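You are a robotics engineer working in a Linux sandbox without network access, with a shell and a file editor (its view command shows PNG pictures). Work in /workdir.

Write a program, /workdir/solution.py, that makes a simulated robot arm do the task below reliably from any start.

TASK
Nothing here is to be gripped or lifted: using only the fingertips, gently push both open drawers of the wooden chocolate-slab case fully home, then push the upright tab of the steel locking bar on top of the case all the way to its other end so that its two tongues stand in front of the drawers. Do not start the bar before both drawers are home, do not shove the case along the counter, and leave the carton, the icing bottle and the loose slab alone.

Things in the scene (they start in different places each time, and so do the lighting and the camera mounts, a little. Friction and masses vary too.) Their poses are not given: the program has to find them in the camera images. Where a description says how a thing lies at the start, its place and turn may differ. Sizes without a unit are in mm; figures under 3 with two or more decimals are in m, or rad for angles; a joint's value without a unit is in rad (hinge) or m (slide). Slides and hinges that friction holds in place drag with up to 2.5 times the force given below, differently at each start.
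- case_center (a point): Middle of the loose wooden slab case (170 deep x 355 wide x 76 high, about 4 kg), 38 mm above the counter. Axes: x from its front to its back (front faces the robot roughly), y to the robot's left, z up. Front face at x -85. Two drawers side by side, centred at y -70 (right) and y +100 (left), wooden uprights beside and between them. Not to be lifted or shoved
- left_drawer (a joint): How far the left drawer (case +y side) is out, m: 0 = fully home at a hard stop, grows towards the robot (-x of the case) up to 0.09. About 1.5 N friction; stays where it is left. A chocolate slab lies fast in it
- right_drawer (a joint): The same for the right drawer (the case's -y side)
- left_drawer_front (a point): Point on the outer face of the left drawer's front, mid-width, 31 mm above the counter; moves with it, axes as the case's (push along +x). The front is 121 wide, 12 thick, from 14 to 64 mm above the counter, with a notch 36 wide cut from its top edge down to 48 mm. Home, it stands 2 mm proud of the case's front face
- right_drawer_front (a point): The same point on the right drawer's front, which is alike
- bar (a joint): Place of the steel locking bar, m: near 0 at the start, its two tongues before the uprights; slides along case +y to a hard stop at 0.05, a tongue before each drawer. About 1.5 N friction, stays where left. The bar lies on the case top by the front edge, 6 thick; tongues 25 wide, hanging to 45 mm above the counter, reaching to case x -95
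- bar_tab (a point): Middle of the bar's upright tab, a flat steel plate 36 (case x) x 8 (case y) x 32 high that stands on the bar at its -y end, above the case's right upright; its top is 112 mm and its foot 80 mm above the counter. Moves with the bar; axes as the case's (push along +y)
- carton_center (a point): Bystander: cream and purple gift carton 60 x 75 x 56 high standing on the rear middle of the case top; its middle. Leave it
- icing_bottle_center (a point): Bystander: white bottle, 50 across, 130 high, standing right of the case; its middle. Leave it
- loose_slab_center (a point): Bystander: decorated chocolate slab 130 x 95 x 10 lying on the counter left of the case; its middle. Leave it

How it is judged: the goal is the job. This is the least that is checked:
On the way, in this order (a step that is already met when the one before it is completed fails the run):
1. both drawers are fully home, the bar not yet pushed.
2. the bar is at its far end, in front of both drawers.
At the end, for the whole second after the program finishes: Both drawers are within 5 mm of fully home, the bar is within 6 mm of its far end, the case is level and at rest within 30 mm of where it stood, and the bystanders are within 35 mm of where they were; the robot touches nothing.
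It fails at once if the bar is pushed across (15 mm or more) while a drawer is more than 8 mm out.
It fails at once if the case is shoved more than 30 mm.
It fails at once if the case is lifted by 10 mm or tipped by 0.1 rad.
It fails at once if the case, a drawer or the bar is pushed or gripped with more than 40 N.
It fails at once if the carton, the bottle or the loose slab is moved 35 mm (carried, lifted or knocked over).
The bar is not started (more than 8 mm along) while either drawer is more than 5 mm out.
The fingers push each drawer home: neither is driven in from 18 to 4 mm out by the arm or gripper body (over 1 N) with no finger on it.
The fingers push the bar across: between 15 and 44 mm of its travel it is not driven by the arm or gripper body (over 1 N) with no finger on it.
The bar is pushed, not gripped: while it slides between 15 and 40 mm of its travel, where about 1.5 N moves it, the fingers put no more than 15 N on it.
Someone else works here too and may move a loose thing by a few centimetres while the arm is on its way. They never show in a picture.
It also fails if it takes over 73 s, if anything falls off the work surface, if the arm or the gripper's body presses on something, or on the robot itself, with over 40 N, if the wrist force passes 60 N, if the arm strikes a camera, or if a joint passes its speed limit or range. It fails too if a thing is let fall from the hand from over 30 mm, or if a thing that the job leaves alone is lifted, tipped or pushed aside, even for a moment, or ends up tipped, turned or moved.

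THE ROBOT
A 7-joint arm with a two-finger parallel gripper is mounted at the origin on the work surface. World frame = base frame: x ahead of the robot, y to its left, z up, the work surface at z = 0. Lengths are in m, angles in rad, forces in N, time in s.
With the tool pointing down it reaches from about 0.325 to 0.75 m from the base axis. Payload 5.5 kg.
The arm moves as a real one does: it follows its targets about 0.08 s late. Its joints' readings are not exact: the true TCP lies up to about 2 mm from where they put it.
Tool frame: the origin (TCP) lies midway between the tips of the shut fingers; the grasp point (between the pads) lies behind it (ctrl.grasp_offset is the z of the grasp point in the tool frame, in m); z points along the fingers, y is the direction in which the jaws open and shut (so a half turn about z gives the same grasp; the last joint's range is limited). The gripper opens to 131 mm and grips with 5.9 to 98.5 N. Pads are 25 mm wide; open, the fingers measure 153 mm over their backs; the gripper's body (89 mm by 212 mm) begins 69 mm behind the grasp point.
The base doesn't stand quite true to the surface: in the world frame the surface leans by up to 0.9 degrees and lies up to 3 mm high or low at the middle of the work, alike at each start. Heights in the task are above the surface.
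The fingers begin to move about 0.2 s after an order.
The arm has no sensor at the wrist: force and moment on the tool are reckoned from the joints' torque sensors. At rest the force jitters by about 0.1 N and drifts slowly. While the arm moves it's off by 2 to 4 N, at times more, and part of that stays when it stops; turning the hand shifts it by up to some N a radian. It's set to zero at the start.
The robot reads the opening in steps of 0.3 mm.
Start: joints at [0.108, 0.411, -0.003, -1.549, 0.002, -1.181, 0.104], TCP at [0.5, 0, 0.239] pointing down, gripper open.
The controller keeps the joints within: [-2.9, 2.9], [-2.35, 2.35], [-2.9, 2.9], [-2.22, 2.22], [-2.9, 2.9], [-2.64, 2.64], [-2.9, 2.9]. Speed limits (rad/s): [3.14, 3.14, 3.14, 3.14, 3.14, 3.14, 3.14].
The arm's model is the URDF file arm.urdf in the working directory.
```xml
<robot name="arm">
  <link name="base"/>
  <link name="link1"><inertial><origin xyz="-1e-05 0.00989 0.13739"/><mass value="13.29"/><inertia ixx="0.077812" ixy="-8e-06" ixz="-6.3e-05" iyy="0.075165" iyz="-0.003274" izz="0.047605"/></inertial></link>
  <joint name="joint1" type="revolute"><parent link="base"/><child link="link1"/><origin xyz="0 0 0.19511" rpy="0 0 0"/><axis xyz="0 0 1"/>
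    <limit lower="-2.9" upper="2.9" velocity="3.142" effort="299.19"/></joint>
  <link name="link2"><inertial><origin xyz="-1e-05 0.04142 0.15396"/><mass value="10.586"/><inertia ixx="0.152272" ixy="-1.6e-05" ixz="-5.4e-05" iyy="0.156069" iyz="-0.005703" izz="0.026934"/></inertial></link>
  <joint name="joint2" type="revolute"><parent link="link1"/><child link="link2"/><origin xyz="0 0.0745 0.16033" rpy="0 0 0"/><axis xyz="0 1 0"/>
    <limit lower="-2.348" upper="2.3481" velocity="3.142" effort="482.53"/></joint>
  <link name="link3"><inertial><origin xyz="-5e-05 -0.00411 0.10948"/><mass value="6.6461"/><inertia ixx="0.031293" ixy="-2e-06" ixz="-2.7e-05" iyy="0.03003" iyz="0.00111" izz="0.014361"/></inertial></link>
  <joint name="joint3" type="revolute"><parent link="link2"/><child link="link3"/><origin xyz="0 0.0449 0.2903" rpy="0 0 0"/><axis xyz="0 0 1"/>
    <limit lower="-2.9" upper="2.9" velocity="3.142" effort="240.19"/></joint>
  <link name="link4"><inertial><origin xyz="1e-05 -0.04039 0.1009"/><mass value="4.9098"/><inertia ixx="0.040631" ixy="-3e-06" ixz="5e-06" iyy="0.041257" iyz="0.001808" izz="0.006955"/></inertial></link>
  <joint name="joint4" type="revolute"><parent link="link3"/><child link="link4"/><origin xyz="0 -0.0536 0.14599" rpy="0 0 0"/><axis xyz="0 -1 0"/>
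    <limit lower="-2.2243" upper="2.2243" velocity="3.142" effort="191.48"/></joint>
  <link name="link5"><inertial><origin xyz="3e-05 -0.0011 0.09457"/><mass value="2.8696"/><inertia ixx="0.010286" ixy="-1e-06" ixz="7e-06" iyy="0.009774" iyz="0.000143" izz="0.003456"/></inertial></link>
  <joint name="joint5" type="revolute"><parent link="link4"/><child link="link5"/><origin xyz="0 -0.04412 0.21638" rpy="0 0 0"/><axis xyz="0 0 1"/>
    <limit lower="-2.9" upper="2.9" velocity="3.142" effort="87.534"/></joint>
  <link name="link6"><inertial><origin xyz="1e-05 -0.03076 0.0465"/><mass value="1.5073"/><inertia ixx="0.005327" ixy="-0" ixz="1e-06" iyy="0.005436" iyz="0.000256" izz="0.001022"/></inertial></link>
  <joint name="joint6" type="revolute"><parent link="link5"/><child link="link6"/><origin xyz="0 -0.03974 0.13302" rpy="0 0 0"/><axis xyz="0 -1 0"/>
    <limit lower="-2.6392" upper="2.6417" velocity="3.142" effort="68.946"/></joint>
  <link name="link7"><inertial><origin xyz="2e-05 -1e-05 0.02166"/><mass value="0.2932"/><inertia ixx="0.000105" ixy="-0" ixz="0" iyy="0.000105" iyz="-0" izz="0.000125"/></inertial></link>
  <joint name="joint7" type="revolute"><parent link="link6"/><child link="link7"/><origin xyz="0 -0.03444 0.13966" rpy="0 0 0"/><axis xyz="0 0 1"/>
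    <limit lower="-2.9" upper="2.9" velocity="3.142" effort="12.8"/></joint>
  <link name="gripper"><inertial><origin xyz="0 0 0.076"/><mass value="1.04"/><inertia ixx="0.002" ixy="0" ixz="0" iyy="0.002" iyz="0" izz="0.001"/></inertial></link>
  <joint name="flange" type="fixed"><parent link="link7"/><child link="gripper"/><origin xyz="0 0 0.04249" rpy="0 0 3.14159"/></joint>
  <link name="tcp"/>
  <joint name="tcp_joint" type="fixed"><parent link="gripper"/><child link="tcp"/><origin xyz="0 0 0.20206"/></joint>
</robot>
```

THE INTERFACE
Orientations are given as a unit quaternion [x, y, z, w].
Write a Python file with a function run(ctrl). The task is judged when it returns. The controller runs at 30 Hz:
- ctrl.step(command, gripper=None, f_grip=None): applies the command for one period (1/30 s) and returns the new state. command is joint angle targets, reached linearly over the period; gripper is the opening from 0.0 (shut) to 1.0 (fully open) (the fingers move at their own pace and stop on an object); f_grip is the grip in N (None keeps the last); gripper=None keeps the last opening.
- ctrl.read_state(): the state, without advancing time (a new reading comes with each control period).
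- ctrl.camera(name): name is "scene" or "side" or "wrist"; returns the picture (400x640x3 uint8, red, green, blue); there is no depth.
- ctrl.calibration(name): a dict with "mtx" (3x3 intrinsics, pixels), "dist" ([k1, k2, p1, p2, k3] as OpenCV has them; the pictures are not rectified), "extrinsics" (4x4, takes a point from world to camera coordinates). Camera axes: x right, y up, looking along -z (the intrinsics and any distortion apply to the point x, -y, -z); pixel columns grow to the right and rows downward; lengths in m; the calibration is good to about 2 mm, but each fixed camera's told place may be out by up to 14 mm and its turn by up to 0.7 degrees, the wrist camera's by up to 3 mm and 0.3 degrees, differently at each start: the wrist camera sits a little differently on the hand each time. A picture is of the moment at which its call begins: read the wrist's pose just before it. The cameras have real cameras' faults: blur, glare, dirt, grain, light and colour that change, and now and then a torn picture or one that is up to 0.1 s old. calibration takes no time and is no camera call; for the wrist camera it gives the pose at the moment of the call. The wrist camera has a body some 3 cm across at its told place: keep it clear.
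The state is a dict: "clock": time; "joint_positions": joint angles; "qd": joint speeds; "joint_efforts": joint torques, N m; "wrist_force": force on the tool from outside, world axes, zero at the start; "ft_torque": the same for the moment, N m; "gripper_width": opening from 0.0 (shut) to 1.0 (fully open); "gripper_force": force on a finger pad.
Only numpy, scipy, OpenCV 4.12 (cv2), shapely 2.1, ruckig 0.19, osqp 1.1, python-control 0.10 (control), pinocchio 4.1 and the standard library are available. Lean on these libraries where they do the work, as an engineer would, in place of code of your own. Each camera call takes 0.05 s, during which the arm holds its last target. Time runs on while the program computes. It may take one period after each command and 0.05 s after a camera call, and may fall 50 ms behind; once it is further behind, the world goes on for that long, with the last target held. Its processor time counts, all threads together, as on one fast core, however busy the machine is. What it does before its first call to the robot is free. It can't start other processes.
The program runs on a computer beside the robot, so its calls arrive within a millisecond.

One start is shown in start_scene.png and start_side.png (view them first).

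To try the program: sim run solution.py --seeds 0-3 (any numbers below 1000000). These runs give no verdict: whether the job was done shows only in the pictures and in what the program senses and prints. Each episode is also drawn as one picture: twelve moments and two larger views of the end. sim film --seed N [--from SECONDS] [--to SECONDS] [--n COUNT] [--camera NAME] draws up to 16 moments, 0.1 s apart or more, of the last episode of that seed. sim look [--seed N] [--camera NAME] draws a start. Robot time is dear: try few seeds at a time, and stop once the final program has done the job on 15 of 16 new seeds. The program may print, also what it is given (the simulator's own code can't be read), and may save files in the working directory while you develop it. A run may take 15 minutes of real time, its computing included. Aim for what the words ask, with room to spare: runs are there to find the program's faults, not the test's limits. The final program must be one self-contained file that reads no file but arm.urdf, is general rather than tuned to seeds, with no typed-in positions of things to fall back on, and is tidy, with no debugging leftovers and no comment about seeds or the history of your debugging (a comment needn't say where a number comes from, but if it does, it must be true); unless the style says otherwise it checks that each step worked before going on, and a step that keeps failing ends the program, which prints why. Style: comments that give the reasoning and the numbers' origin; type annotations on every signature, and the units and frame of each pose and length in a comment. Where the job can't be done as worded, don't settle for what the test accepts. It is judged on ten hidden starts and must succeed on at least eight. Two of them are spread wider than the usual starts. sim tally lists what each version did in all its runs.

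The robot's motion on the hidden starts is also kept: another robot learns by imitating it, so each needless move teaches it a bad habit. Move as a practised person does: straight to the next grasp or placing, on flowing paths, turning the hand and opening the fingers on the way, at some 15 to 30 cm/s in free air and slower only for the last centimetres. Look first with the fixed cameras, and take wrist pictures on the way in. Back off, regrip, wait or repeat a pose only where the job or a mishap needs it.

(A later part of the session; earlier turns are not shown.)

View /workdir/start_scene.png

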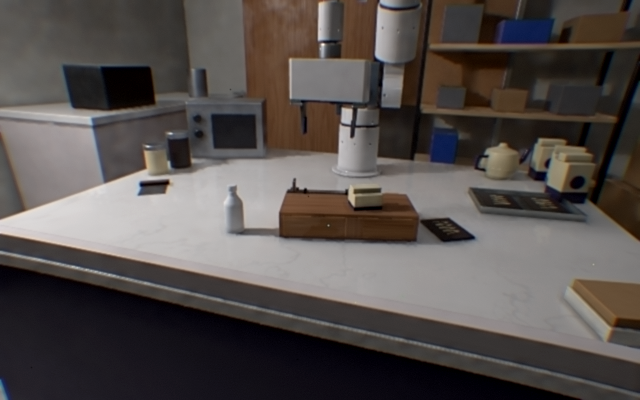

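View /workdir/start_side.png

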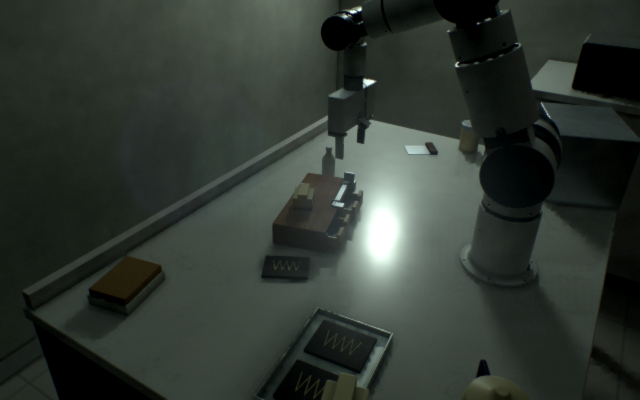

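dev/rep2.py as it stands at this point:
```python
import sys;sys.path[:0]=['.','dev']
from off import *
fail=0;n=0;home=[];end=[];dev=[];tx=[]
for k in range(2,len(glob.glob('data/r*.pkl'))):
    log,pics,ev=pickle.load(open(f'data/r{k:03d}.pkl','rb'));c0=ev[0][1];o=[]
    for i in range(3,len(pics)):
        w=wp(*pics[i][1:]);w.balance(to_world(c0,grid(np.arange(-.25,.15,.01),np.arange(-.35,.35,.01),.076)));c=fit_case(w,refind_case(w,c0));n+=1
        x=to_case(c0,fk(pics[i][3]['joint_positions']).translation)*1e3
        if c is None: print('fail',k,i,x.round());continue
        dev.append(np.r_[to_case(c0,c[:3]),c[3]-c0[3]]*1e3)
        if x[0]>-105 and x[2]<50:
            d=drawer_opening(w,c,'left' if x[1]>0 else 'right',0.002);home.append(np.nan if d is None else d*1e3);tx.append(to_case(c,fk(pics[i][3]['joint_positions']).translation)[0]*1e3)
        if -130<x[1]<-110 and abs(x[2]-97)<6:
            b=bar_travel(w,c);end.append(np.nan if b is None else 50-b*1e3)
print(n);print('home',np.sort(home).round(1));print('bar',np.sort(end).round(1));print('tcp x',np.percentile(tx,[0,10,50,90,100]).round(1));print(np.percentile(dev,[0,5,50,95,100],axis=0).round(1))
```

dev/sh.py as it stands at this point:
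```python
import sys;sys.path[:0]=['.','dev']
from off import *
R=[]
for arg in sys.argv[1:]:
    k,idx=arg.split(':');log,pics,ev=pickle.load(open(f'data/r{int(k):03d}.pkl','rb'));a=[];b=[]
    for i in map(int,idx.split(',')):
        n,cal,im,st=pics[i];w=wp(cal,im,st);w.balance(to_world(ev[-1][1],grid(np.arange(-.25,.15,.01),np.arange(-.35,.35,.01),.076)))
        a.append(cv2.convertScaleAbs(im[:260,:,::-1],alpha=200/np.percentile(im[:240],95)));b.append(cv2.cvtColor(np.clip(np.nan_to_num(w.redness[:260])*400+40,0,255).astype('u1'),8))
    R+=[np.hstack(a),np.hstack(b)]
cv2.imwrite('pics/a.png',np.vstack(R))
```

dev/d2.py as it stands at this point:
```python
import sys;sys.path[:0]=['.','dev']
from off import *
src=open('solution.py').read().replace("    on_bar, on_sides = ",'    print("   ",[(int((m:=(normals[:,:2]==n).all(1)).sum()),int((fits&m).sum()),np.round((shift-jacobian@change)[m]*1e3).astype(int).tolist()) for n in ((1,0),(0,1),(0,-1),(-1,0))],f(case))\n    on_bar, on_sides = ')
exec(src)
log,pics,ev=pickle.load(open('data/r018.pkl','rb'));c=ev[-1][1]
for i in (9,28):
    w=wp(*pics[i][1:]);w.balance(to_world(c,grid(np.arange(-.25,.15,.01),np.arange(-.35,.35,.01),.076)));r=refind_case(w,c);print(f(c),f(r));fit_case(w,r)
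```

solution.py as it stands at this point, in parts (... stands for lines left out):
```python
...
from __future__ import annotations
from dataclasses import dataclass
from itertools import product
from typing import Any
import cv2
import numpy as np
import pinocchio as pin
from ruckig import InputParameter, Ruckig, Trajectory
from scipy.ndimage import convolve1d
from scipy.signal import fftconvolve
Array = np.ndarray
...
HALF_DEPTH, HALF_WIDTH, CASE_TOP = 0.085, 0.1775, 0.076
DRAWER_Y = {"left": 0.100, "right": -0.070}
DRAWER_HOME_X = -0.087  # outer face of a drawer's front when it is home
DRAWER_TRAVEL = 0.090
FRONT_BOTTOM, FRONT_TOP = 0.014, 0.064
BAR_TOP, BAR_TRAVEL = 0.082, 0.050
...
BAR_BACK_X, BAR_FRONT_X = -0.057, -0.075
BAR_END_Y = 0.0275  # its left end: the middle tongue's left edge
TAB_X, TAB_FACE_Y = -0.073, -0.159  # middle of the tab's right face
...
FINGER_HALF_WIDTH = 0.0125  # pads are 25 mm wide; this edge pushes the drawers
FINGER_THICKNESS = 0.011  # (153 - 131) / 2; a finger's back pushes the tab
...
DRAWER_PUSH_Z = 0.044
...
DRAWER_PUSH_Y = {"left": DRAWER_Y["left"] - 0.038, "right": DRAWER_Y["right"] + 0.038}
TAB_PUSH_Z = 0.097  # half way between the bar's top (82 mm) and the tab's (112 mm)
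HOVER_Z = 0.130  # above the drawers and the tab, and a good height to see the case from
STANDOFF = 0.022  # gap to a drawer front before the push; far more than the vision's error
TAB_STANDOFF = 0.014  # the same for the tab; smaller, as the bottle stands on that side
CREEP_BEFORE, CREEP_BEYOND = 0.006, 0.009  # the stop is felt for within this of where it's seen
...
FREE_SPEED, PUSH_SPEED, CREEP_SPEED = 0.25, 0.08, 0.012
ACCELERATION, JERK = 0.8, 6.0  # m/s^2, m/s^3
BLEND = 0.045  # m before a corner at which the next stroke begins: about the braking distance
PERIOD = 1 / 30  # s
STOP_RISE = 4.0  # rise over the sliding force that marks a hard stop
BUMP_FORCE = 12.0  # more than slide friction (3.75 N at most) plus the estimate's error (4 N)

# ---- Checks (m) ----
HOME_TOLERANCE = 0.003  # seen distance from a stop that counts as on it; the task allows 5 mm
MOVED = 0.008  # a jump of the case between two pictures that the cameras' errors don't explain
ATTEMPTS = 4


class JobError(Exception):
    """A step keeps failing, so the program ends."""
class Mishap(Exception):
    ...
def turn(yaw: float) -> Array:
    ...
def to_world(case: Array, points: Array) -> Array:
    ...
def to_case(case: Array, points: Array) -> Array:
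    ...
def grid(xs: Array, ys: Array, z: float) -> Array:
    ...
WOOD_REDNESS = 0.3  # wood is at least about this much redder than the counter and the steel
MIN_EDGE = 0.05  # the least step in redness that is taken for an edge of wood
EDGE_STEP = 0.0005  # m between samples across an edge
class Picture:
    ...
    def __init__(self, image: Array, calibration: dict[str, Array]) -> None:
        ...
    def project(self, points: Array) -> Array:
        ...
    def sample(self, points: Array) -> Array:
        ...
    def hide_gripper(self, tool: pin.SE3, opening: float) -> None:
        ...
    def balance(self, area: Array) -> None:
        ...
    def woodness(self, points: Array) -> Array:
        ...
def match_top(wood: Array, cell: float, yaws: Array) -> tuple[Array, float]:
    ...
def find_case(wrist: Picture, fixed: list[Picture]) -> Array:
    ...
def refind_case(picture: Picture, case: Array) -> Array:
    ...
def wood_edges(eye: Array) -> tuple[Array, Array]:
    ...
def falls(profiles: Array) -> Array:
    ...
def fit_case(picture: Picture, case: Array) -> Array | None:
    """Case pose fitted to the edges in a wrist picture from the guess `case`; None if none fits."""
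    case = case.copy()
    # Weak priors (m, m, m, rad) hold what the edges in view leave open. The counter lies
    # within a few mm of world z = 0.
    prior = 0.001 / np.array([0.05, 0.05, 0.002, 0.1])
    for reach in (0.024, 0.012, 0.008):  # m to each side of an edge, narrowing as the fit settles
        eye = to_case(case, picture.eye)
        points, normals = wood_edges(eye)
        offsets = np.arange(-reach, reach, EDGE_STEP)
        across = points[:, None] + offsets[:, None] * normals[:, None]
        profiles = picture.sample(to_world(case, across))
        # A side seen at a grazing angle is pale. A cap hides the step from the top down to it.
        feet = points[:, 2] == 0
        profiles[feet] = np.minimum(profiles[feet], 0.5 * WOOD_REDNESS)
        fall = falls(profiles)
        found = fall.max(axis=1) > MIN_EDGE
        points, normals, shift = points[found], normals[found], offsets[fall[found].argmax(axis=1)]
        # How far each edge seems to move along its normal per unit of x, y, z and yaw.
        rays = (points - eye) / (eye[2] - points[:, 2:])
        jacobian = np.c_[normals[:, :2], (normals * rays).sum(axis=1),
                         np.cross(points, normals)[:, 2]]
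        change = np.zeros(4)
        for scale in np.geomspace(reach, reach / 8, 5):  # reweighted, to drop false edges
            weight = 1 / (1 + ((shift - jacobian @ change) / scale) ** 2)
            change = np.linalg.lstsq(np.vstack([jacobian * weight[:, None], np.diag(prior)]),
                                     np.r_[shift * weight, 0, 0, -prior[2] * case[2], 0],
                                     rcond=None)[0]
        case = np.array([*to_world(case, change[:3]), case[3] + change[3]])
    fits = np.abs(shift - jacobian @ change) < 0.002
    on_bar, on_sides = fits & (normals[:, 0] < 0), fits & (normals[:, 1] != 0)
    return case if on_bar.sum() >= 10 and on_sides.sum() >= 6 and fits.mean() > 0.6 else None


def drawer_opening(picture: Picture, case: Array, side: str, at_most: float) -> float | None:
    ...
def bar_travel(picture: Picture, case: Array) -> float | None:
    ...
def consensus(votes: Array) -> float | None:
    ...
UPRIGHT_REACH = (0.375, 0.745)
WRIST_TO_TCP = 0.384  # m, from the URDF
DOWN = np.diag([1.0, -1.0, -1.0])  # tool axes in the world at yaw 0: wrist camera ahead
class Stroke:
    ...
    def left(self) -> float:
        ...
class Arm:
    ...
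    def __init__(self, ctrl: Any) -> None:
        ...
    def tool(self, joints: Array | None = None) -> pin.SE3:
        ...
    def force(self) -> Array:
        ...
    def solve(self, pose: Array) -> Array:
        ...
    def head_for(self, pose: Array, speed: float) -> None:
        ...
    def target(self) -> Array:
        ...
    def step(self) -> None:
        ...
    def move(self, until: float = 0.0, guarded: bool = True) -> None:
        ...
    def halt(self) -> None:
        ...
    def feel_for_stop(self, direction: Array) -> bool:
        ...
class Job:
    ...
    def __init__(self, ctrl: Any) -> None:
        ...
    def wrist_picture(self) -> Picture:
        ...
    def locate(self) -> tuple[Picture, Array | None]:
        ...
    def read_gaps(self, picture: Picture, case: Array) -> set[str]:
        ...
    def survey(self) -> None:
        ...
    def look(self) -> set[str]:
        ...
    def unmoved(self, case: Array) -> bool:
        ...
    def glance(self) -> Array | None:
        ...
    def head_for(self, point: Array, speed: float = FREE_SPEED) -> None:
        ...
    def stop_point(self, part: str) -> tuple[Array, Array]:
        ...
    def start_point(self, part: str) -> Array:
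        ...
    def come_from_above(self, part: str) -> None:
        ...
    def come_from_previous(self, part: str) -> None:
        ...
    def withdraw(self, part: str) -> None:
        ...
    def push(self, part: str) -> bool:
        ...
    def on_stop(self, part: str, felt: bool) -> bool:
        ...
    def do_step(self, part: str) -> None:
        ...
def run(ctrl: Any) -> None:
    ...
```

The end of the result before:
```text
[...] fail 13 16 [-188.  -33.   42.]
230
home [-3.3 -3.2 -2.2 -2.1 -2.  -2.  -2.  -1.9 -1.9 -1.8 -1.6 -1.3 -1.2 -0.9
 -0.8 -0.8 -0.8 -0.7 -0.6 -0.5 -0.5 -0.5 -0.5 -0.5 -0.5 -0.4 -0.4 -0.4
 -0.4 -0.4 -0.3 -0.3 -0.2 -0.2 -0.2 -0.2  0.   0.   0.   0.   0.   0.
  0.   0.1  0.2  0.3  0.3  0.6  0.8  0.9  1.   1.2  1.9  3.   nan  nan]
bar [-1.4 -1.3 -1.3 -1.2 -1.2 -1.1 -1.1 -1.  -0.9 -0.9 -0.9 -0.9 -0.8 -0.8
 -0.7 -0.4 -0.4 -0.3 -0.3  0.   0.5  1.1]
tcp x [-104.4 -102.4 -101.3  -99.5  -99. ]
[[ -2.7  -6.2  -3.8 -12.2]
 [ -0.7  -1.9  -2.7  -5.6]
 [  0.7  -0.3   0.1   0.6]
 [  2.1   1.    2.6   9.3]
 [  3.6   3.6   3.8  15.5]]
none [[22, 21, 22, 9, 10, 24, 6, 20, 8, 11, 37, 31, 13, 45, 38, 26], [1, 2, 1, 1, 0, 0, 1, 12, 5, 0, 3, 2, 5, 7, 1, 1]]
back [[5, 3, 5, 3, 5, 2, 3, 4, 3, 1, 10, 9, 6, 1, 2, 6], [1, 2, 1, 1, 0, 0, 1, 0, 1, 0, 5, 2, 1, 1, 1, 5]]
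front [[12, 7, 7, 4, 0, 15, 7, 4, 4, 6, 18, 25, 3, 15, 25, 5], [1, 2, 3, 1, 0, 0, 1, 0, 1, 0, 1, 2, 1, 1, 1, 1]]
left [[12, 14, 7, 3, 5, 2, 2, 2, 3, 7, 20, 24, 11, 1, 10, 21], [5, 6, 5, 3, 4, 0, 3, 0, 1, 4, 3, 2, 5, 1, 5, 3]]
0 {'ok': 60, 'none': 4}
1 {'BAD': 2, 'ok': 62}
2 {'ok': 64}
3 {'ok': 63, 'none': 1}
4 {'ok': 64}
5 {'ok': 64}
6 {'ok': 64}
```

```bash
cd /workdir; sed -i "s/r018/r006/; s/for i in (9,28)/for i in (3,)/" dev/d2.py; python3 dev/d2.py; sed -i "s/;tx.append/;(d or 0)>.0011 and print('hi',k,i,d);tx.append/" dev/rep2.py; python3 dev/rep2.py | grep hi; python3 dev/sh.py 6:2,3,4 10:5,6,7
```

View /workdir/pics/a.png

```text
[ 550.1 -109.2    2.4 -215.6] [ 550.1 -109.2    2.4 -215.6]
    [(31, 31, [-1, -1, -1, -1, -1, -1, -1, -1, -1, -1, -1, -1, -1, -1, -1, -1, -1, -1, 0, -1, -1, 0, 0, 0, 0, 0, 0, 0, 0, 0, 0]), (39, 39, [1, 1, 1, 1, 0, 1, 1, 0, 1, 0, 1, 0, 0, 0, 0, 0, 0, 0, 0, 1, 0, 0, 0, 0, 0, 0, -1, -1, -1, -1, -1, -1, -1, -1, -1, -1, -1, -1, -1]), (34, 34, [1, 1, 0, 0, 1, 1, 1, 1, 0, 0, 0, 0, 0, 0, 0, 0, 0, 0, 0, 0, 0, 0, 0, 0, 0, 0, 0, 0, 0, 0, 0, 0, 0, 0]), (25, 1, [-3, -2, -2, -2, -2, -2, -2, -2, -2, -3, -3, -2, -2, -2, -2, -2, -2, -2, -3, -2, -2, -2, -2, -2, -2])] [ 549.6 -110.3   -2.1 -212.1]
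hi 3 5 0.0019166666666666854
hi 3 7 0.0012000000000000183
hi 10 5 0.0030263157894737038
```

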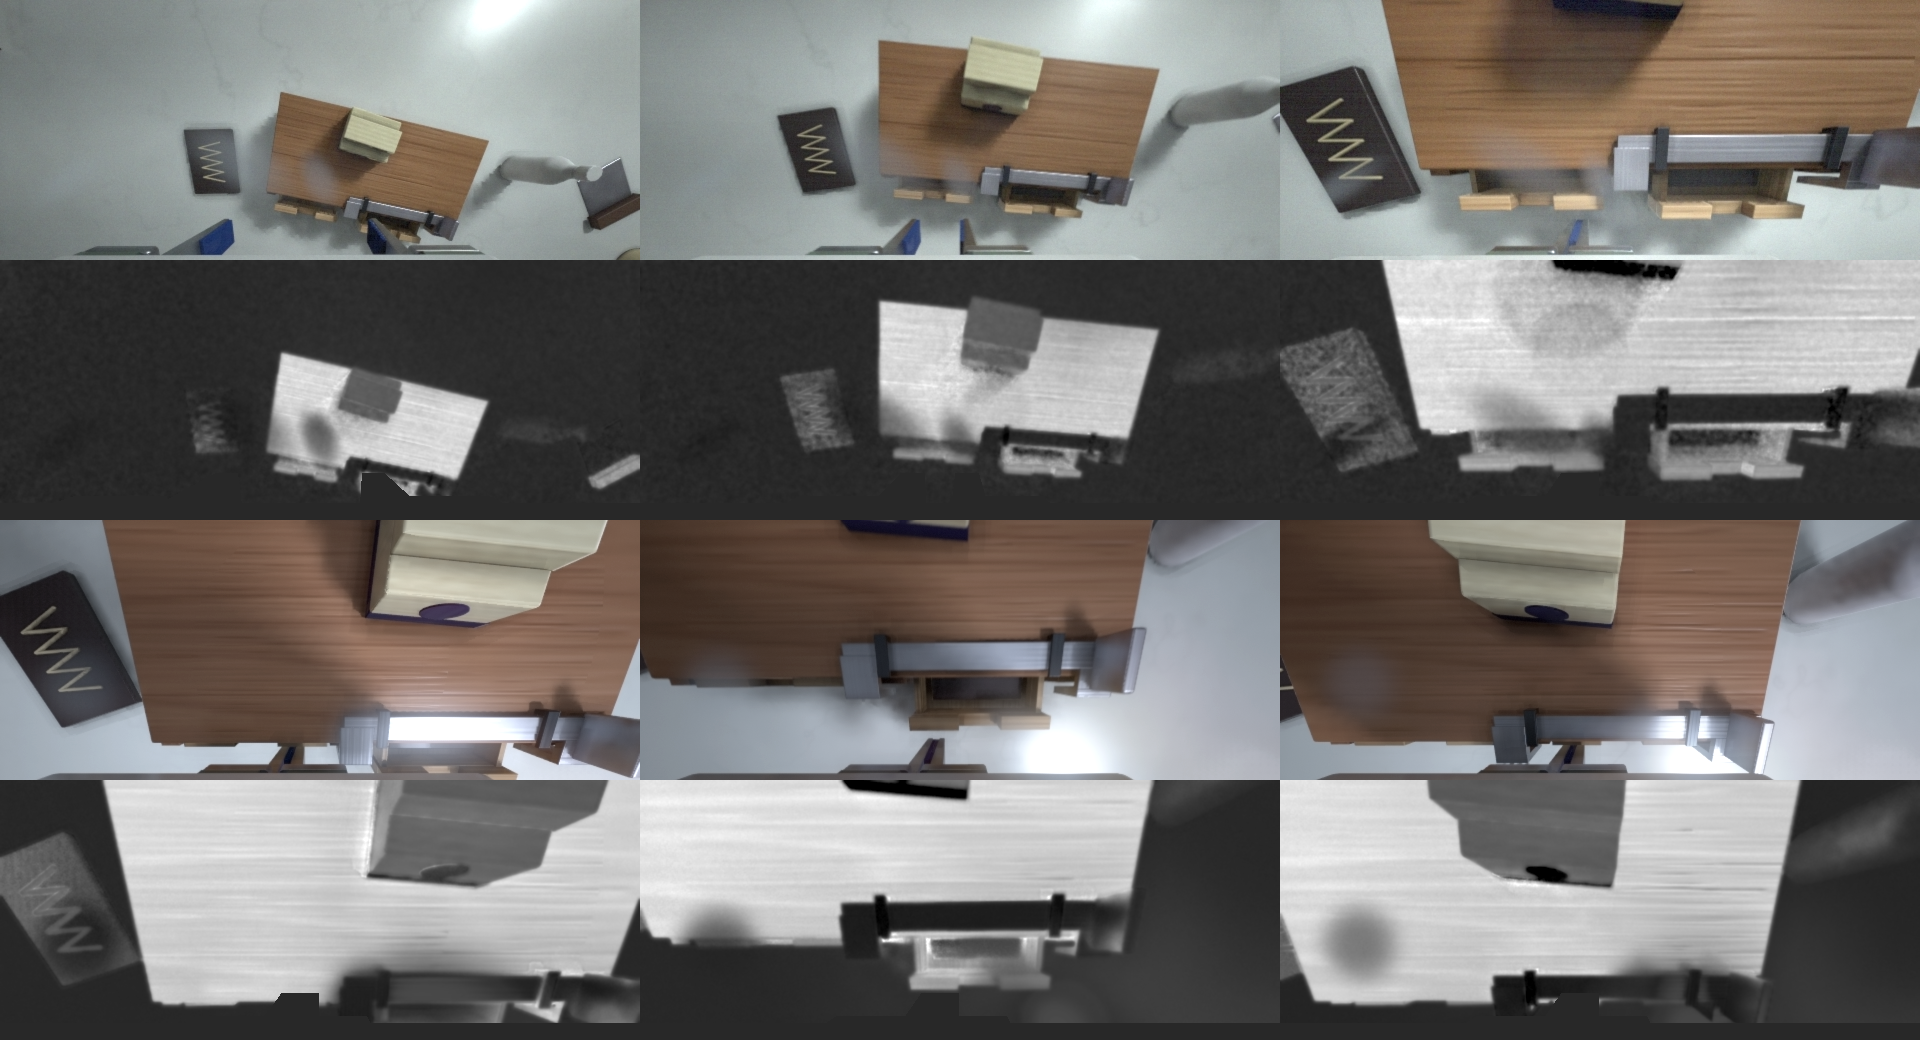

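```bash
cd /workdir; python3 - <<'E'
s=open('solution.py').read()
def R(a,b):
    global s
    assert a in s,a
    s=s.replace(a,b)
R("    fits = np.abs(shift - jacobian @ change) < 0.002\n","    fits = np.abs(shift - jacobian @ change) < 0.0035  # bright steel blooms by up to 3 mm\n")
R("HOME_TOLERANCE = 0.003  # seen distance from a stop that counts as on it; the task allows 5 mm","HOME_TOLERANCE = 0.0035  # measured gap that counts as on the stop: just over the vision's error")
open('solution.py','w').write(s)
E
python3 dev/rep2.py | head -4; python3 dev/stress.py | sed -n 5,11p; awk 'length>100{print FILENAME": "FNR}' solution.py; cat solution.py
```

```text
hi 3 5 0.0019166666666666854
hi 3 7 0.0012000000000000183
hi 10 5 0.0030263157894737038
fail 13 6 [-194.  -37.   42.]
0 {'ok': 64}
1 {'ok': 62, 'BAD': 2}
2 {'ok': 64}
3 {'ok': 63, 'none': 1}
4 {'ok': 64}
5 {'ok': 64}
6 {'ok': 64}
solution.py: 419
"""Push both drawers of the slab case home, then slide its locking bar across.

The case is found by the redness of its wood and followed with the wrist camera.
All pushes are made with the shut fingertips pointing down. Each ends in a slow creep
until the hard stop is felt, and is then checked in a wrist picture.

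Units are m, rad, N and s. Frames:
  world  the robot's base frame.
  case   origin on the counter under the middle of the case; x from its front to its back,
         y to the left, z up, so that z is the height above the counter.
A "pose" is [x, y, z, yaw] in the world frame: of the case frame, or of the downward TCP.
"""
from __future__ import annotations

from dataclasses import dataclass
from itertools import product
from typing import Any

import cv2
import numpy as np
import pinocchio as pin
from ruckig import InputParameter, Ruckig, Trajectory
from scipy.ndimage import convolve1d
from scipy.signal import fftconvolve

Array = np.ndarray
cv2.setNumThreads(1)  # the processor time of all threads counts against the control period

# ---- The case (m, case frame), from the task's description ----
HALF_DEPTH, HALF_WIDTH, CASE_TOP = 0.085, 0.1775, 0.076
DRAWER_Y = {"left": 0.100, "right": -0.070}
DRAWER_HOME_X = -0.087  # outer face of a drawer's front when it is home
DRAWER_TRAVEL = 0.090
FRONT_BOTTOM, FRONT_TOP = 0.014, 0.064
BAR_TOP, BAR_TRAVEL = 0.082, 0.050
# ---- The bar at travel 0 (m, case frame), measured in rectified wrist pictures ----
BAR_BACK_X, BAR_FRONT_X = -0.057, -0.075
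BAR_END_Y = 0.0275  # its left end: the middle tongue's left edge
TAB_X, TAB_FACE_Y = -0.073, -0.159  # middle of the tab's right face

# ---- The shut fingers (m, from the TCP) ----
FINGER_HALF_WIDTH = 0.0125  # pads are 25 mm wide; this edge pushes the drawers
FINGER_THICKNESS = 0.011  # (153 - 131) / 2; a finger's back pushes the tab

# ---- Where the TCP goes (m, case frame) ----
# The gripper's body begins 80 mm above the tips and overhangs the case as a drawer closes.
# Tips at 44 mm cover 20 mm of the front and keep the body 12 mm above the tab (112 mm).
DRAWER_PUSH_Z = 0.044
# At that height the notch (18 mm to each side) must be missed. Pushing on the side towards
# the middle of the case also keeps the body's end (106 mm) beside the tab, not over it.
DRAWER_PUSH_Y = {"left": DRAWER_Y["left"] - 0.038, "right": DRAWER_Y["right"] + 0.038}
TAB_PUSH_Z = 0.097  # half way between the bar's top (82 mm) and the tab's (112 mm)
HOVER_Z = 0.130  # above the drawers and the tab, and a good height to see the case from
STANDOFF = 0.022  # gap to a drawer front before the push; far more than the vision's error
TAB_STANDOFF = 0.014  # the same for the tab; smaller, as the bottle stands on that side
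CREEP_BEFORE, CREEP_BEYOND = 0.006, 0.009  # the stop is felt for within this of where it's seen

# ---- Speeds (m/s) and forces (N) ----
FREE_SPEED, PUSH_SPEED, CREEP_SPEED = 0.25, 0.08, 0.012
ACCELERATION, JERK = 0.8, 6.0  # m/s^2, m/s^3
BLEND = 0.045  # m before a corner at which the next stroke begins: about the braking distance
PERIOD = 1 / 30  # s
STOP_RISE = 4.0  # rise over the sliding force that marks a hard stop
BUMP_FORCE = 12.0  # more than slide friction (3.75 N at most) plus the estimate's error (4 N)

# ---- Checks (m) ----
HOME_TOLERANCE = 0.0035  # measured gap that counts as on the stop: just over the vision's error
MOVED = 0.008  # a jump of the case between two pictures that the cameras' errors don't explain
ATTEMPTS = 4


class JobError(Exception):
    """A step keeps failing, so the program ends."""


class Mishap(Exception):
    """One attempt at a step went wrong; it can be made again."""


def turn(yaw: float) -> Array:
    """Rotation matrix about z."""
    c, s = np.cos(yaw), np.sin(yaw)
    return np.array([[c, -s, 0.0], [s, c, 0.0], [0.0, 0.0, 1.0]])


def to_world(case: Array, points: Array) -> Array:
    """Points (..., 3) from the frame of the case pose `case` to the world frame."""
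    return points @ turn(case[3]).T + case[:3]


def to_case(case: Array, points: Array) -> Array:
    """Points (..., 3) from the world frame to the frame of the case pose `case`."""
    return (points - case[:3]) @ turn(case[3])


def grid(xs: Array, ys: Array, z: float) -> Array:
    """Level grid of points, shape (len(xs), len(ys), 3)."""
    x, y = np.meshgrid(xs, ys, indexing="ij")
    return np.stack([x, y, np.full_like(x, z)], axis=-1)


# ======================================== Vision ========================================

WOOD_REDNESS = 0.3  # wood is at least about this much redder than the counter and the steel
MIN_EDGE = 0.05  # the least step in redness that is taken for an edge of wood
EDGE_STEP = 0.0005  # m between samples across an edge


class Picture:
    """One picture as redness, log(R) - mean(log G, log B), above that of the grey counter.

    Brightness and shadows cancel in the ratio, and a colour cast is a constant offset.
    """

    def __init__(self, image: Array, calibration: dict[str, Array]) -> None:
        self.calibration = calibration
        self.eye = np.linalg.inv(calibration["extrinsics"])[:3, 3]  # m, world
        # The offset of 6 grey levels keeps the grain of dark pixels from looking coloured.
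        logs = cv2.log(cv2.GaussianBlur(image.astype(np.float32), (3, 3), 0.7) + 6.0)
        self.redness = cv2.transform(logs, np.array([[1.0, -0.5, -0.5]], np.float32))

    def project(self, points: Array) -> Array:
        """Pixels (..., 2) of world points (..., 3)."""
        extrinsics, mtx = self.calibration["extrinsics"], self.calibration["mtx"]
        k1, k2, p1, p2, k3 = self.calibration["dist"]
        seen = points @ extrinsics[:3, :3].T + extrinsics[:3, 3]
        depth = np.maximum(-seen[..., 2], 1e-3)
        x, y = seen[..., 0] / depth, -seen[..., 1] / depth
        r2 = x * x + y * y
        radial = 1 + r2 * (k1 + r2 * (k2 + r2 * k3))
        u = x * radial + 2 * p1 * x * y + p2 * (r2 + 2 * x * x)
        v = y * radial + 2 * p2 * x * y + p1 * (r2 + 2 * y * y)
        pixels = np.stack([mtx[0, 0] * u + mtx[0, 2], mtx[1, 1] * v + mtx[1, 2]], axis=-1)
        return pixels.astype(np.float32)

    def sample(self, points: Array) -> Array:
        """Redness at world points (n, m, 3); NaN where they are out of sight."""
        return cv2.remap(self.redness, self.project(points), None, cv2.INTER_LINEAR,
                         borderValue=np.nan)

    def hide_gripper(self, tool: pin.SE3, opening: float) -> None:
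        """Blank the hand in a wrist picture; `tool` is the TCP in the world, `opening` 0 to 1."""
        self.redness[243:] = np.nan  # the gripper's body fills the picture below about this row
        inner = 0.0655 * opening  # m from the TCP to a pad's face
        # A finger and its carriage, whose steel mirrors the wood, as x, y and z ranges (m, tool
        # frame) with 4 mm to spare for the error in the camera's told place.
        boxes = [((-0.017, 0.017), (inner - 0.004, inner + 0.018), (-0.085, 0.003)),
                 ((-0.031, 0.031), (inner - 0.004, inner + 0.045), (-0.100, -0.085))]
        for box, side in product(boxes, (-1, 1)):
            corners = np.array(list(product(*box))) * (1, side, 1)
            outline = cv2.convexHull(self.project(corners @ tool.rotation.T + tool.translation))
            cv2.fillConvexPoly(self.redness, outline.astype(np.int32), np.nan)

    def balance(self, area: Array) -> None:
        """Zero the redness on the counter, which fills over an eighth of `area` (world points)."""
        self.redness -= np.nanpercentile(self.sample(area), 12)

    def woodness(self, points: Array) -> Array:
        """+1 for wood to -1 for none, at world points (n, m, 3); NaN where out of sight."""
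        return np.clip(2 * self.sample(points) / WOOD_REDNESS - 1, -1, 1)


def match_top(wood: Array, cell: float, yaws: Array) -> tuple[Array, float]:
    """Best place of the case's top in a level woodness map with cells of `cell` m.

    Returns x and y (m, in the map's axes from its first cell), and the best of `yaws`.
    """
    half = int(0.22 / cell)  # the template holds the top and its margin at any turn
    span = np.arange(-half, half + 1) * cell
    x, y, _ = np.moveaxis(grid(span, span, 0.0), -1, 0)
    # Wood is expected in a band inside the outline, and none in a band outside it or on the
    # bar. Before the front (drawers) and in the middle (carton) anything may be seen.
    outside = np.maximum(np.abs(x) - HALF_DEPTH, np.abs(y) - HALF_WIDTH)
    template = -np.sign(outside) * (np.abs(outside) < 0.025) * (x > -HALF_DEPTH + 0.005)
    template[(np.abs(x - BAR_BACK_X) < 0.020) & (x > BAR_BACK_X) & (outside < 0)] = 1
    template[(x > BAR_FRONT_X) & (x < BAR_BACK_X) & (y < BAR_END_Y) & (outside < 0)] = -1
    wood = np.nan_to_num(wood).astype(np.float32)
    best = (-np.inf, np.zeros(2), 0.0)
    for yaw in yaws:
        rotation = cv2.getRotationMatrix2D((half, half), np.degrees(yaw), 1.0)
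        turned = cv2.warpAffine(template.astype(np.float32), rotation, template.shape)
        score = fftconvolve(wood, turned[::-1, ::-1], mode="same")
        _, peak, _, (column, row) = cv2.minMaxLoc(score)
        if peak > best[0]:
            best = (peak, np.array([row, column]) * cell, float(yaw))
    return best[1], best[2]


def find_case(wrist: Picture, fixed: list[Picture]) -> Array:
    """Rough case pose, searched for over all of the counter that the arm reaches."""
    cell = 0.005
    area = grid(np.arange(0.25, 0.95, cell), np.arange(-0.5, 0.5, cell), CASE_TOP)  # world
    for picture in (wrist, *fixed):
        picture.balance(area)
    # At the top's height only the top itself is wood in both fixed views. They are oblique
    # and less well calibrated, so they yield to the wrist camera wherever that sees too.
    agreed = 0.5 * np.fmin(*[picture.woodness(area) for picture in fixed])
    from_above = wrist.woodness(area)
    wood = np.where(np.isnan(from_above), agreed, from_above)
    place, yaw = match_top(wood, cell, np.radians(np.arange(-80, 81, 4)))
    return np.array([*(area[0, 0, :2] + place), 0.0, yaw])


def refind_case(picture: Picture, case: Array) -> Array:
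    """Rough case pose, searched for within about 8 cm and 15 degrees of the pose `case`."""
    cell = 0.005
    area = grid(np.arange(-0.17, 0.17, cell), np.arange(-0.27, 0.27, cell), CASE_TOP)  # case
    place, yaw = match_top(picture.woodness(to_world(case, area)), cell,
                           np.radians(np.arange(-15, 16, 3)))
    return np.array([*to_world(case, np.array([*(area[0, 0, :2] + place), 0.0])), case[3] + yaw])


def wood_edges(eye: Array) -> tuple[Array, Array]:
    """Points on the edges where wood meets counter or steel, and normals pointing off the wood.

    `eye` is the camera's place; all in the case frame. The wood ends at a side's foot if the
    camera sees that side, and at its top edge if not. The bar's sides mirror the wood, so
    there it always ends at the top edge.
    """
    along_x, along_y = np.arange(-0.076, 0.080, 0.004), np.arange(-0.168, 0.170, 0.008)
    along_bar = np.arange(-0.110, -0.010, 0.004)  # between its two guide straps
    edges = [
        (grid(np.array([HALF_DEPTH]), along_y, CASE_TOP * (eye[0] < HALF_DEPTH)), (1, 0, 0)),
        (grid(along_x, np.array([HALF_WIDTH]), CASE_TOP * (eye[1] < HALF_WIDTH)), (0, 1, 0)),
        (grid(along_x, np.array([-HALF_WIDTH]), CASE_TOP * (eye[1] > -HALF_WIDTH)), (0, -1, 0)),
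        (grid(np.array([BAR_BACK_X]), along_bar, BAR_TOP), (-1, 0, 0)),
    ]
    points = np.vstack([edge.reshape(-1, 3) for edge, _ in edges])
    normals = np.vstack([np.tile(normal, (edge.size // 3, 1)) for edge, normal in edges])
    return points, normals.astype(float)


def falls(profiles: Array) -> Array:
    """Fall of redness at each sample of each row; 0 where part of it is out of sight."""
    width = 7  # samples to each side: 3.5 mm, two pixels in the most distant wrist picture
    kernel = np.r_[-np.ones(width), 0.0, np.ones(width)] / width
    return np.nan_to_num(convolve1d(profiles, kernel, axis=-1, mode="constant", cval=np.nan))


def fit_case(picture: Picture, case: Array) -> Array | None:
    """Case pose fitted to the edges in a wrist picture from the guess `case`; None if none fits."""
    case = case.copy()
    # Weak priors (m, m, m, rad) hold what the edges in view leave open. The counter lies
    # within a few mm of world z = 0.
    prior = 0.001 / np.array([0.05, 0.05, 0.002, 0.1])
    for reach in (0.024, 0.012, 0.008):  # m to each side of an edge, narrowing as the fit settles
        eye = to_case(case, picture.eye)
        points, normals = wood_edges(eye)
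        offsets = np.arange(-reach, reach, EDGE_STEP)
        across = points[:, None] + offsets[:, None] * normals[:, None]
        profiles = picture.sample(to_world(case, across))
        # A side seen at a grazing angle is pale. A cap hides the step from the top down to it.
        feet = points[:, 2] == 0
        profiles[feet] = np.minimum(profiles[feet], 0.5 * WOOD_REDNESS)
        fall = falls(profiles)
        found = fall.max(axis=1) > MIN_EDGE
        points, normals, shift = points[found], normals[found], offsets[fall[found].argmax(axis=1)]
        # How far each edge seems to move along its normal per unit of x, y, z and yaw.
        rays = (points - eye) / (eye[2] - points[:, 2:])
        jacobian = np.c_[normals[:, :2], (normals * rays).sum(axis=1),
                         np.cross(points, normals)[:, 2]]
        change = np.zeros(4)
        for scale in np.geomspace(reach, reach / 8, 5):  # reweighted, to drop false edges
            weight = 1 / (1 + ((shift - jacobian @ change) / scale) ** 2)
            change = np.linalg.lstsq(np.vstack([jacobian * weight[:, None], np.diag(prior)]),
                                     np.r_[shift * weight, 0, 0, -prior[2] * case[2], 0],
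                                     rcond=None)[0]
        case = np.array([*to_world(case, change[:3]), case[3] + change[3]])
    fits = np.abs(shift - jacobian @ change) < 0.0035  # bright steel blooms by up to 3 mm
    on_bar, on_sides = fits & (normals[:, 0] < 0), fits & (normals[:, 1] != 0)
    return case if on_bar.sum() >= 10 and on_sides.sum() >= 6 and fits.mean() > 0.6 else None


def drawer_opening(picture: Picture, case: Array, side: str, at_most: float) -> float | None:
    """How far a drawer is out (m), from where its front meets the counter; None if unseen.

    The dark slab in the drawer can pass for counter, so the picture must show 25 mm free of
    wood before the front, or else the way out to `at_most` (m), the furthest the front can be.
    """
    openings = np.arange(-0.020, DRAWER_TRAVEL + 0.020, EDGE_STEP)
    beside_notch = np.arange(0.022, 0.057, 0.002)  # the last ones run along the side walls
< truncated lines 294-339 >
...he TCP pose
    length: float  # m
    profile: Trajectory  # distance covered over time
    time: float = 0.0  # s since it began

    def left(self) -> float:
        """Distance still to go, m."""
        if self.time >= self.profile.duration:
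            return 0.0
        return self.length - self.profile.at_time(self.time)[0][0]


class Arm:
    """Moves the TCP by strokes, with the fingers shut, and watches the force on it."""

    def __init__(self, ctrl: Any) -> None:
        self.ctrl = ctrl
        self.model = pin.buildModelFromUrdf("arm.urdf")
        self.data = self.model.createData()
        self.frame = self.model.getFrameId("tcp")
        self.state = ctrl.read_state()
        self.joints = np.array(self.state["joint_positions"])  # the last targets
        self.strokes: list[Stroke] = []
        tool = self.tool()
        yaw = np.arctan2(tool.rotation[1, 0], tool.rotation[0, 0])
        self.goal = np.array([*tool.translation, yaw])  # TCP pose once all strokes are done

    def tool(self, joints: Array | None = None) -> pin.SE3:
        """The TCP in the world at `joints`, by default the measured ones."""
        joints = np.asarray(self.state["joint_positions"]) if joints is None else joints
        pin.framesForwardKinematics(self.model, self.data, joints)
        return self.data.oMf[self.frame].copy()

    def force(self) -> Array:
        """Force on the tool from outside, N, world axes."""
        return np.asarray(self.state["wrist_force"])

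    def solve(self, pose: Array) -> Array:
        """Joint angles for a TCP pose, near the last ones."""
        radius = np.hypot(*pose[:2])
        lean = (radius - np.clip(radius, *UPRIGHT_REACH)) / WRIST_TO_TCP
        rotation = pin.exp3(lean / radius * np.array([pose[1], -pose[0], 0])) @ turn(pose[3]) @ DOWN
        joints = self.joints.copy()
        joints[2] *= 0.95  # the spare freedom goes to keeping the elbow upright
        for _ in range(3):
            tool = self.tool(joints)
            error = np.r_[pose[:3] - tool.translation, pin.log3(rotation @ tool.rotation.T)]
            jacobian = pin.computeFrameJacobian(self.model, self.data, joints, self.frame,
                                                pin.LOCAL_WORLD_ALIGNED)
            joints += jacobian.T @ np.linalg.solve(jacobian @ jacobian.T + 1e-5 * np.eye(6), error)
        return np.clip(joints, self.model.lowerPositionLimit + 0.01,
                       self.model.upperPositionLimit - 0.01)

    def head_for(self, pose: Array, speed: float) -> None:
        """Start a stroke to a TCP pose at up to `speed` m/s, on top of those under way."""
        change = pose - self.goal
        # A radian of turn counts as 0.2 m, which holds the turn rate to about 1.2 rad/s.
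        length = max(float(np.linalg.norm(change[:3])), 0.2 * abs(change[3]), 1e-4)
        request, profile = InputParameter(1), Trajectory(1)
        request.current_position, request.target_position = [0.0], [length]
        request.max_velocity, request.max_acceleration = [speed], [ACCELERATION]
        request.max_jerk = [JERK]
        Ruckig(1).calculate(request, profile)
        self.strokes.append(Stroke(change, length, profile))
        self.goal = pose

    def target(self) -> Array:
        """The TCP pose that the strokes have got to."""
        return self.goal - sum(s.change * s.left() / s.length for s in self.strokes)

    def step(self) -> None:
        """Advance the strokes by one control period."""
        for stroke in self.strokes:
            stroke.time += PERIOD
        self.strokes = [stroke for stroke in self.strokes if stroke.left() > 0]
        self.joints = self.solve(self.target())
        self.state = self.ctrl.step(self.joints, gripper=0.0)

    def move(self, until: float = 0.0, guarded: bool = True) -> None:
        """Follow the strokes until at most `until` m is left; if guarded, stop at a bump.

        Only force against the motion is a bump: leaving a contact is always allowed.
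        """
        while sum(stroke.left() for stroke in self.strokes) > until:
            before = self.target()
            self.step()
            heading = (self.target() - before)[:3]
            if guarded and -self.force() @ heading > BUMP_FORCE * np.linalg.norm(heading):
                self.halt()
                raise Mishap("the hand met something on its way")

    def halt(self) -> None:
        """Drop the strokes and aim at where the TCP really is, so that the lag pushes no further."""
        self.goal = np.array([*self.tool().translation, self.target()[3]])
        self.strokes = []
        self.step()

    def feel_for_stop(self, direction: Array) -> bool:
        """Follow the strokes; halt and return True at a hard stop along `direction` (unit, world).

        The force estimate has a slowly changing error, so a stop is told by a quick rise
        over the last half second.
        """
        resistance = [-self.force() @ direction]
        while self.strokes:
            self.step()
            resistance.append(-self.force() @ direction)
            if resistance[-1] > min(np.median(resistance[-16:-1]) + STOP_RISE, BUMP_FORCE):
                self.halt()
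                return True
        return False


# ======================================== The job ========================================

class Job:
    """What is known of the case, and the three pushes."""

    def __init__(self, ctrl: Any) -> None:
        self.ctrl = ctrl
        self.arm = Arm(ctrl)
        self.case = np.zeros(4)  # pose, set by survey()
        # Distances to the hard stops, m. Until a part is seen it is taken to be fully open,
        # which keeps the fingers clear of it.
        self.gap = {"left": DRAWER_TRAVEL, "right": DRAWER_TRAVEL, "bar": BAR_TRAVEL}

    # ---- Looking ----

    def wrist_picture(self) -> Picture:
        """A wrist picture with the hand blanked."""
        self.arm.state = self.ctrl.read_state()
        calibration = self.ctrl.calibration("wrist")
        picture = Picture(self.ctrl.camera("wrist"), calibration)
        picture.hide_gripper(self.arm.tool(), self.arm.state["gripper_width"])
        return picture

    def locate(self) -> tuple[Picture, Array | None]:
        """A new wrist picture, and the case pose in it, searched for around the last one."""
        picture = self.wrist_picture()
        around = grid(np.arange(-0.25, 0.15, 0.01), np.arange(-0.35, 0.35, 0.01), CASE_TOP)
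        picture.balance(to_world(self.case, around))
        return picture, fit_case(picture, refind_case(picture, self.case))

    def read_gaps(self, picture: Picture, case: Array) -> set[str]:
        """Note the gaps in a picture that has the case at pose `case`; returns the parts seen."""
        gaps = {side: drawer_opening(picture, case, side, self.gap[side]) for side in DRAWER_Y}
        travel = bar_travel(picture, case)
        gaps["bar"] = None if travel is None else BAR_TRAVEL - travel
        seen = {part: gap for part, gap in gaps.items() if gap is not None}
        self.gap.update(seen)
        return set(seen)

    def survey(self) -> None:
        """Find the case from the start pose, with all three cameras."""
        fixed = [Picture(self.ctrl.camera(name), self.ctrl.calibration(name))
                 for name in ("scene", "side")]
        picture = self.wrist_picture()
        self.case = find_case(picture, fixed)
        # If the hand hides too much, the rough pose does until the look on the way in.
        case = fit_case(picture, self.case)
        if case is not None:
            self.case = case
            self.read_gaps(picture, case)

    def look(self) -> set[str]:
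        """With the hand at rest, find the case anew; returns the parts seen."""
        for _ in range(ATTEMPTS):  # a spoilt picture is simply taken again
            picture, case = self.locate()
            if case is not None:
                self.case = case
                return self.read_gaps(picture, case)
        raise Mishap("the case can't be made out in the wrist pictures")

    def unmoved(self, case: Array) -> bool:
        """Whether the pose `case` puts the front corners where the last known pose does."""
        corners = grid(np.array([-HALF_DEPTH]), np.array([-HALF_WIDTH, HALF_WIDTH]), CASE_TOP)
        shifts = to_world(case, corners) - to_world(self.case, corners)
        return bool(np.linalg.norm(shifts[..., :2], axis=-1).max() < MOVED)

    def glance(self) -> Array | None:
        """Look on the move; returns the case pose seen, or None if the case has been moved.

        A picture may be stale or torn, so it takes three that disagree. By then the arm, which
        holds its target during a picture, is at rest; it stays so, and the case is found anew.
        """
        for _ in range(3):
            picture, case = self.locate()
            if case is not None and self.unmoved(case):
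                self.read_gaps(picture, case)
                return case
        self.arm.halt()
        self.look()
        return None

    # ---- Moving ----

    def head_for(self, point: Array, speed: float = FREE_SPEED) -> None:
        """Start a stroke to a point in the case frame, with the hand square to the case."""
        self.arm.head_for(np.array([*to_world(self.case, point), self.case[3]]), speed)

    def stop_point(self, part: str) -> tuple[Array, Array]:
        """The TCP when a part is on its hard stop, and the push direction; case frame."""
        if part == "bar":
            return (np.array([TAB_X, TAB_FACE_Y + BAR_TRAVEL - FINGER_THICKNESS, TAB_PUSH_Z]),
                    np.array([0.0, 1.0, 0.0]))
        return (np.array([DRAWER_HOME_X - FINGER_HALF_WIDTH, DRAWER_PUSH_Y[part], DRAWER_PUSH_Z]),
                np.array([1.0, 0.0, 0.0]))

    def start_point(self, part: str) -> Array:
        """The TCP a little short of touching a part; case frame."""
        stop, direction = self.stop_point(part)
        standoff = TAB_STANDOFF if part == "bar" else STANDOFF
        return stop - direction * (max(self.gap[part], 0.0) + standoff)

    def come_from_above(self, part: str) -> None:
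        """Head for a part's start point by way of a place above it, looking on the way."""
        for _ in range(ATTEMPTS):
            self.head_for(np.array([*self.start_point(part)[:2], HOVER_Z]))
            self.arm.move(until=BLEND)
            seen = self.glance()
            if seen is not None:
                # This picture is nearer than the one before it, but less exactly timed.
                self.case = (self.case + seen) / 2
                self.head_for(self.start_point(part))
                return
        raise Mishap("the case doesn't stay in one place")

    def come_from_previous(self, part: str) -> None:
        """Head for a part's start point from the end of the push before it, in one sweep."""
        start = self.start_point(part)
        if part == "right":
            # Back to before the open drawer's front while still well left of its corner.
            corners = [(start[0], DRAWER_PUSH_Y["left"] - 0.020, start[2])]
        else:
            # Back and up, so that the body rises clear of the tab, then along the front with
            # the fingers 18 mm before the tongues (x -95 mm), and in beside the tab.
            corners = [(-0.126, DRAWER_PUSH_Y["right"] - 0.030, 0.075), (-0.126, *start[1:])]
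        for corner in corners:
            self.head_for(np.array(corner))
            self.arm.move(until=BLEND)
        self.head_for(start)

    def withdraw(self, part: str) -> None:
        """Take the fingers back from a part and up to the hover height."""
        back = turn(self.case[3]) @ self.stop_point(part)[1] * -0.012
        self.arm.head_for(self.arm.goal + np.r_[back, 0.0], FREE_SPEED)
        self.arm.move(until=0.010, guarded=False)  # the force of a contact may not have gone yet
        above = self.arm.goal.copy()
        above[2] = max(above[2], self.case[2] + HOVER_Z)
        self.arm.head_for(above, FREE_SPEED)
        self.arm.move(guarded=False)

    # ---- Pushing ----

    def push(self, part: str) -> bool:
        """From near its start point, push a part along; returns whether a hard stop was felt."""
        stop, direction = self.stop_point(part)
        # The last 20 mm of the approach are over before the push has crossed the standoff.
        self.arm.move(until=0.020)
        self.head_for(stop - direction * CREEP_BEFORE, PUSH_SPEED)
        # Check on the case just short of contact, but at most 55 mm from the stop: from
        # further back the wrist camera sees too little of it.
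        self.arm.move(until=np.clip(self.gap[part] + 0.008, 0.008, 0.055) - CREEP_BEFORE)
        if self.glance() is None:
            raise Mishap("the case has been moved")
        self.arm.move(until=0.002)
        self.head_for(stop + direction * CREEP_BEYOND, CREEP_SPEED)
        if not self.arm.feel_for_stop(turn(self.case[3]) @ direction):
            return False
        # The part is now no further from its stop than the fingertips are.
        tips = to_case(self.case, self.arm.tool().translation)
        self.gap[part] = max(float((stop - tips) @ direction), 0.0)
        return True

    def on_stop(self, part: str, felt: bool) -> bool:
        """Whether a part is seen on its stop or, if pictures don't show it, was `felt` there."""
        for _ in range(2):
            if part in self.look() and self.gap[part] < HOME_TOLERANCE:
                return True
        return felt and self.gap[part] < HOME_TOLERANCE

    def do_step(self, part: str) -> None:
        """Push a part onto its stop and check it, again if need be."""
        for attempt in range(ATTEMPTS):
            try:
                if attempt > 0 and self.on_stop(part, felt=False):
                    return
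                # Only the push of the drawer before leaves the fingertips this low.
                if self.arm.goal[2] < self.case[2] + FRONT_TOP:
                    self.come_from_previous(part)
                else:
                    self.come_from_above(part)
                if self.on_stop(part, felt=self.push(part)):
                    return
                raise Mishap("it isn't on its stop")
            except Mishap as mishap:
                print(f"{part}, attempt {attempt + 1}: {mishap}")
                self.withdraw(part)
        raise JobError(f"the push '{part}' failed {ATTEMPTS} times")


def run(ctrl: Any) -> None:
    """Do the job from left to right, so that the second drawer ends next to the tab."""
    job = Job(ctrl)
    try:
        job.survey()
        for part in ("left", "right", "bar"):
            job.do_step(part)
            print(f"{part}: on its stop ({1000 * job.gap[part]:.1f} mm from it)")
        job.withdraw("bar")
        print("Done: both drawers are home and the bar is across.")
    except JobError as error:
        print(f"Stopped: {error}.")
```

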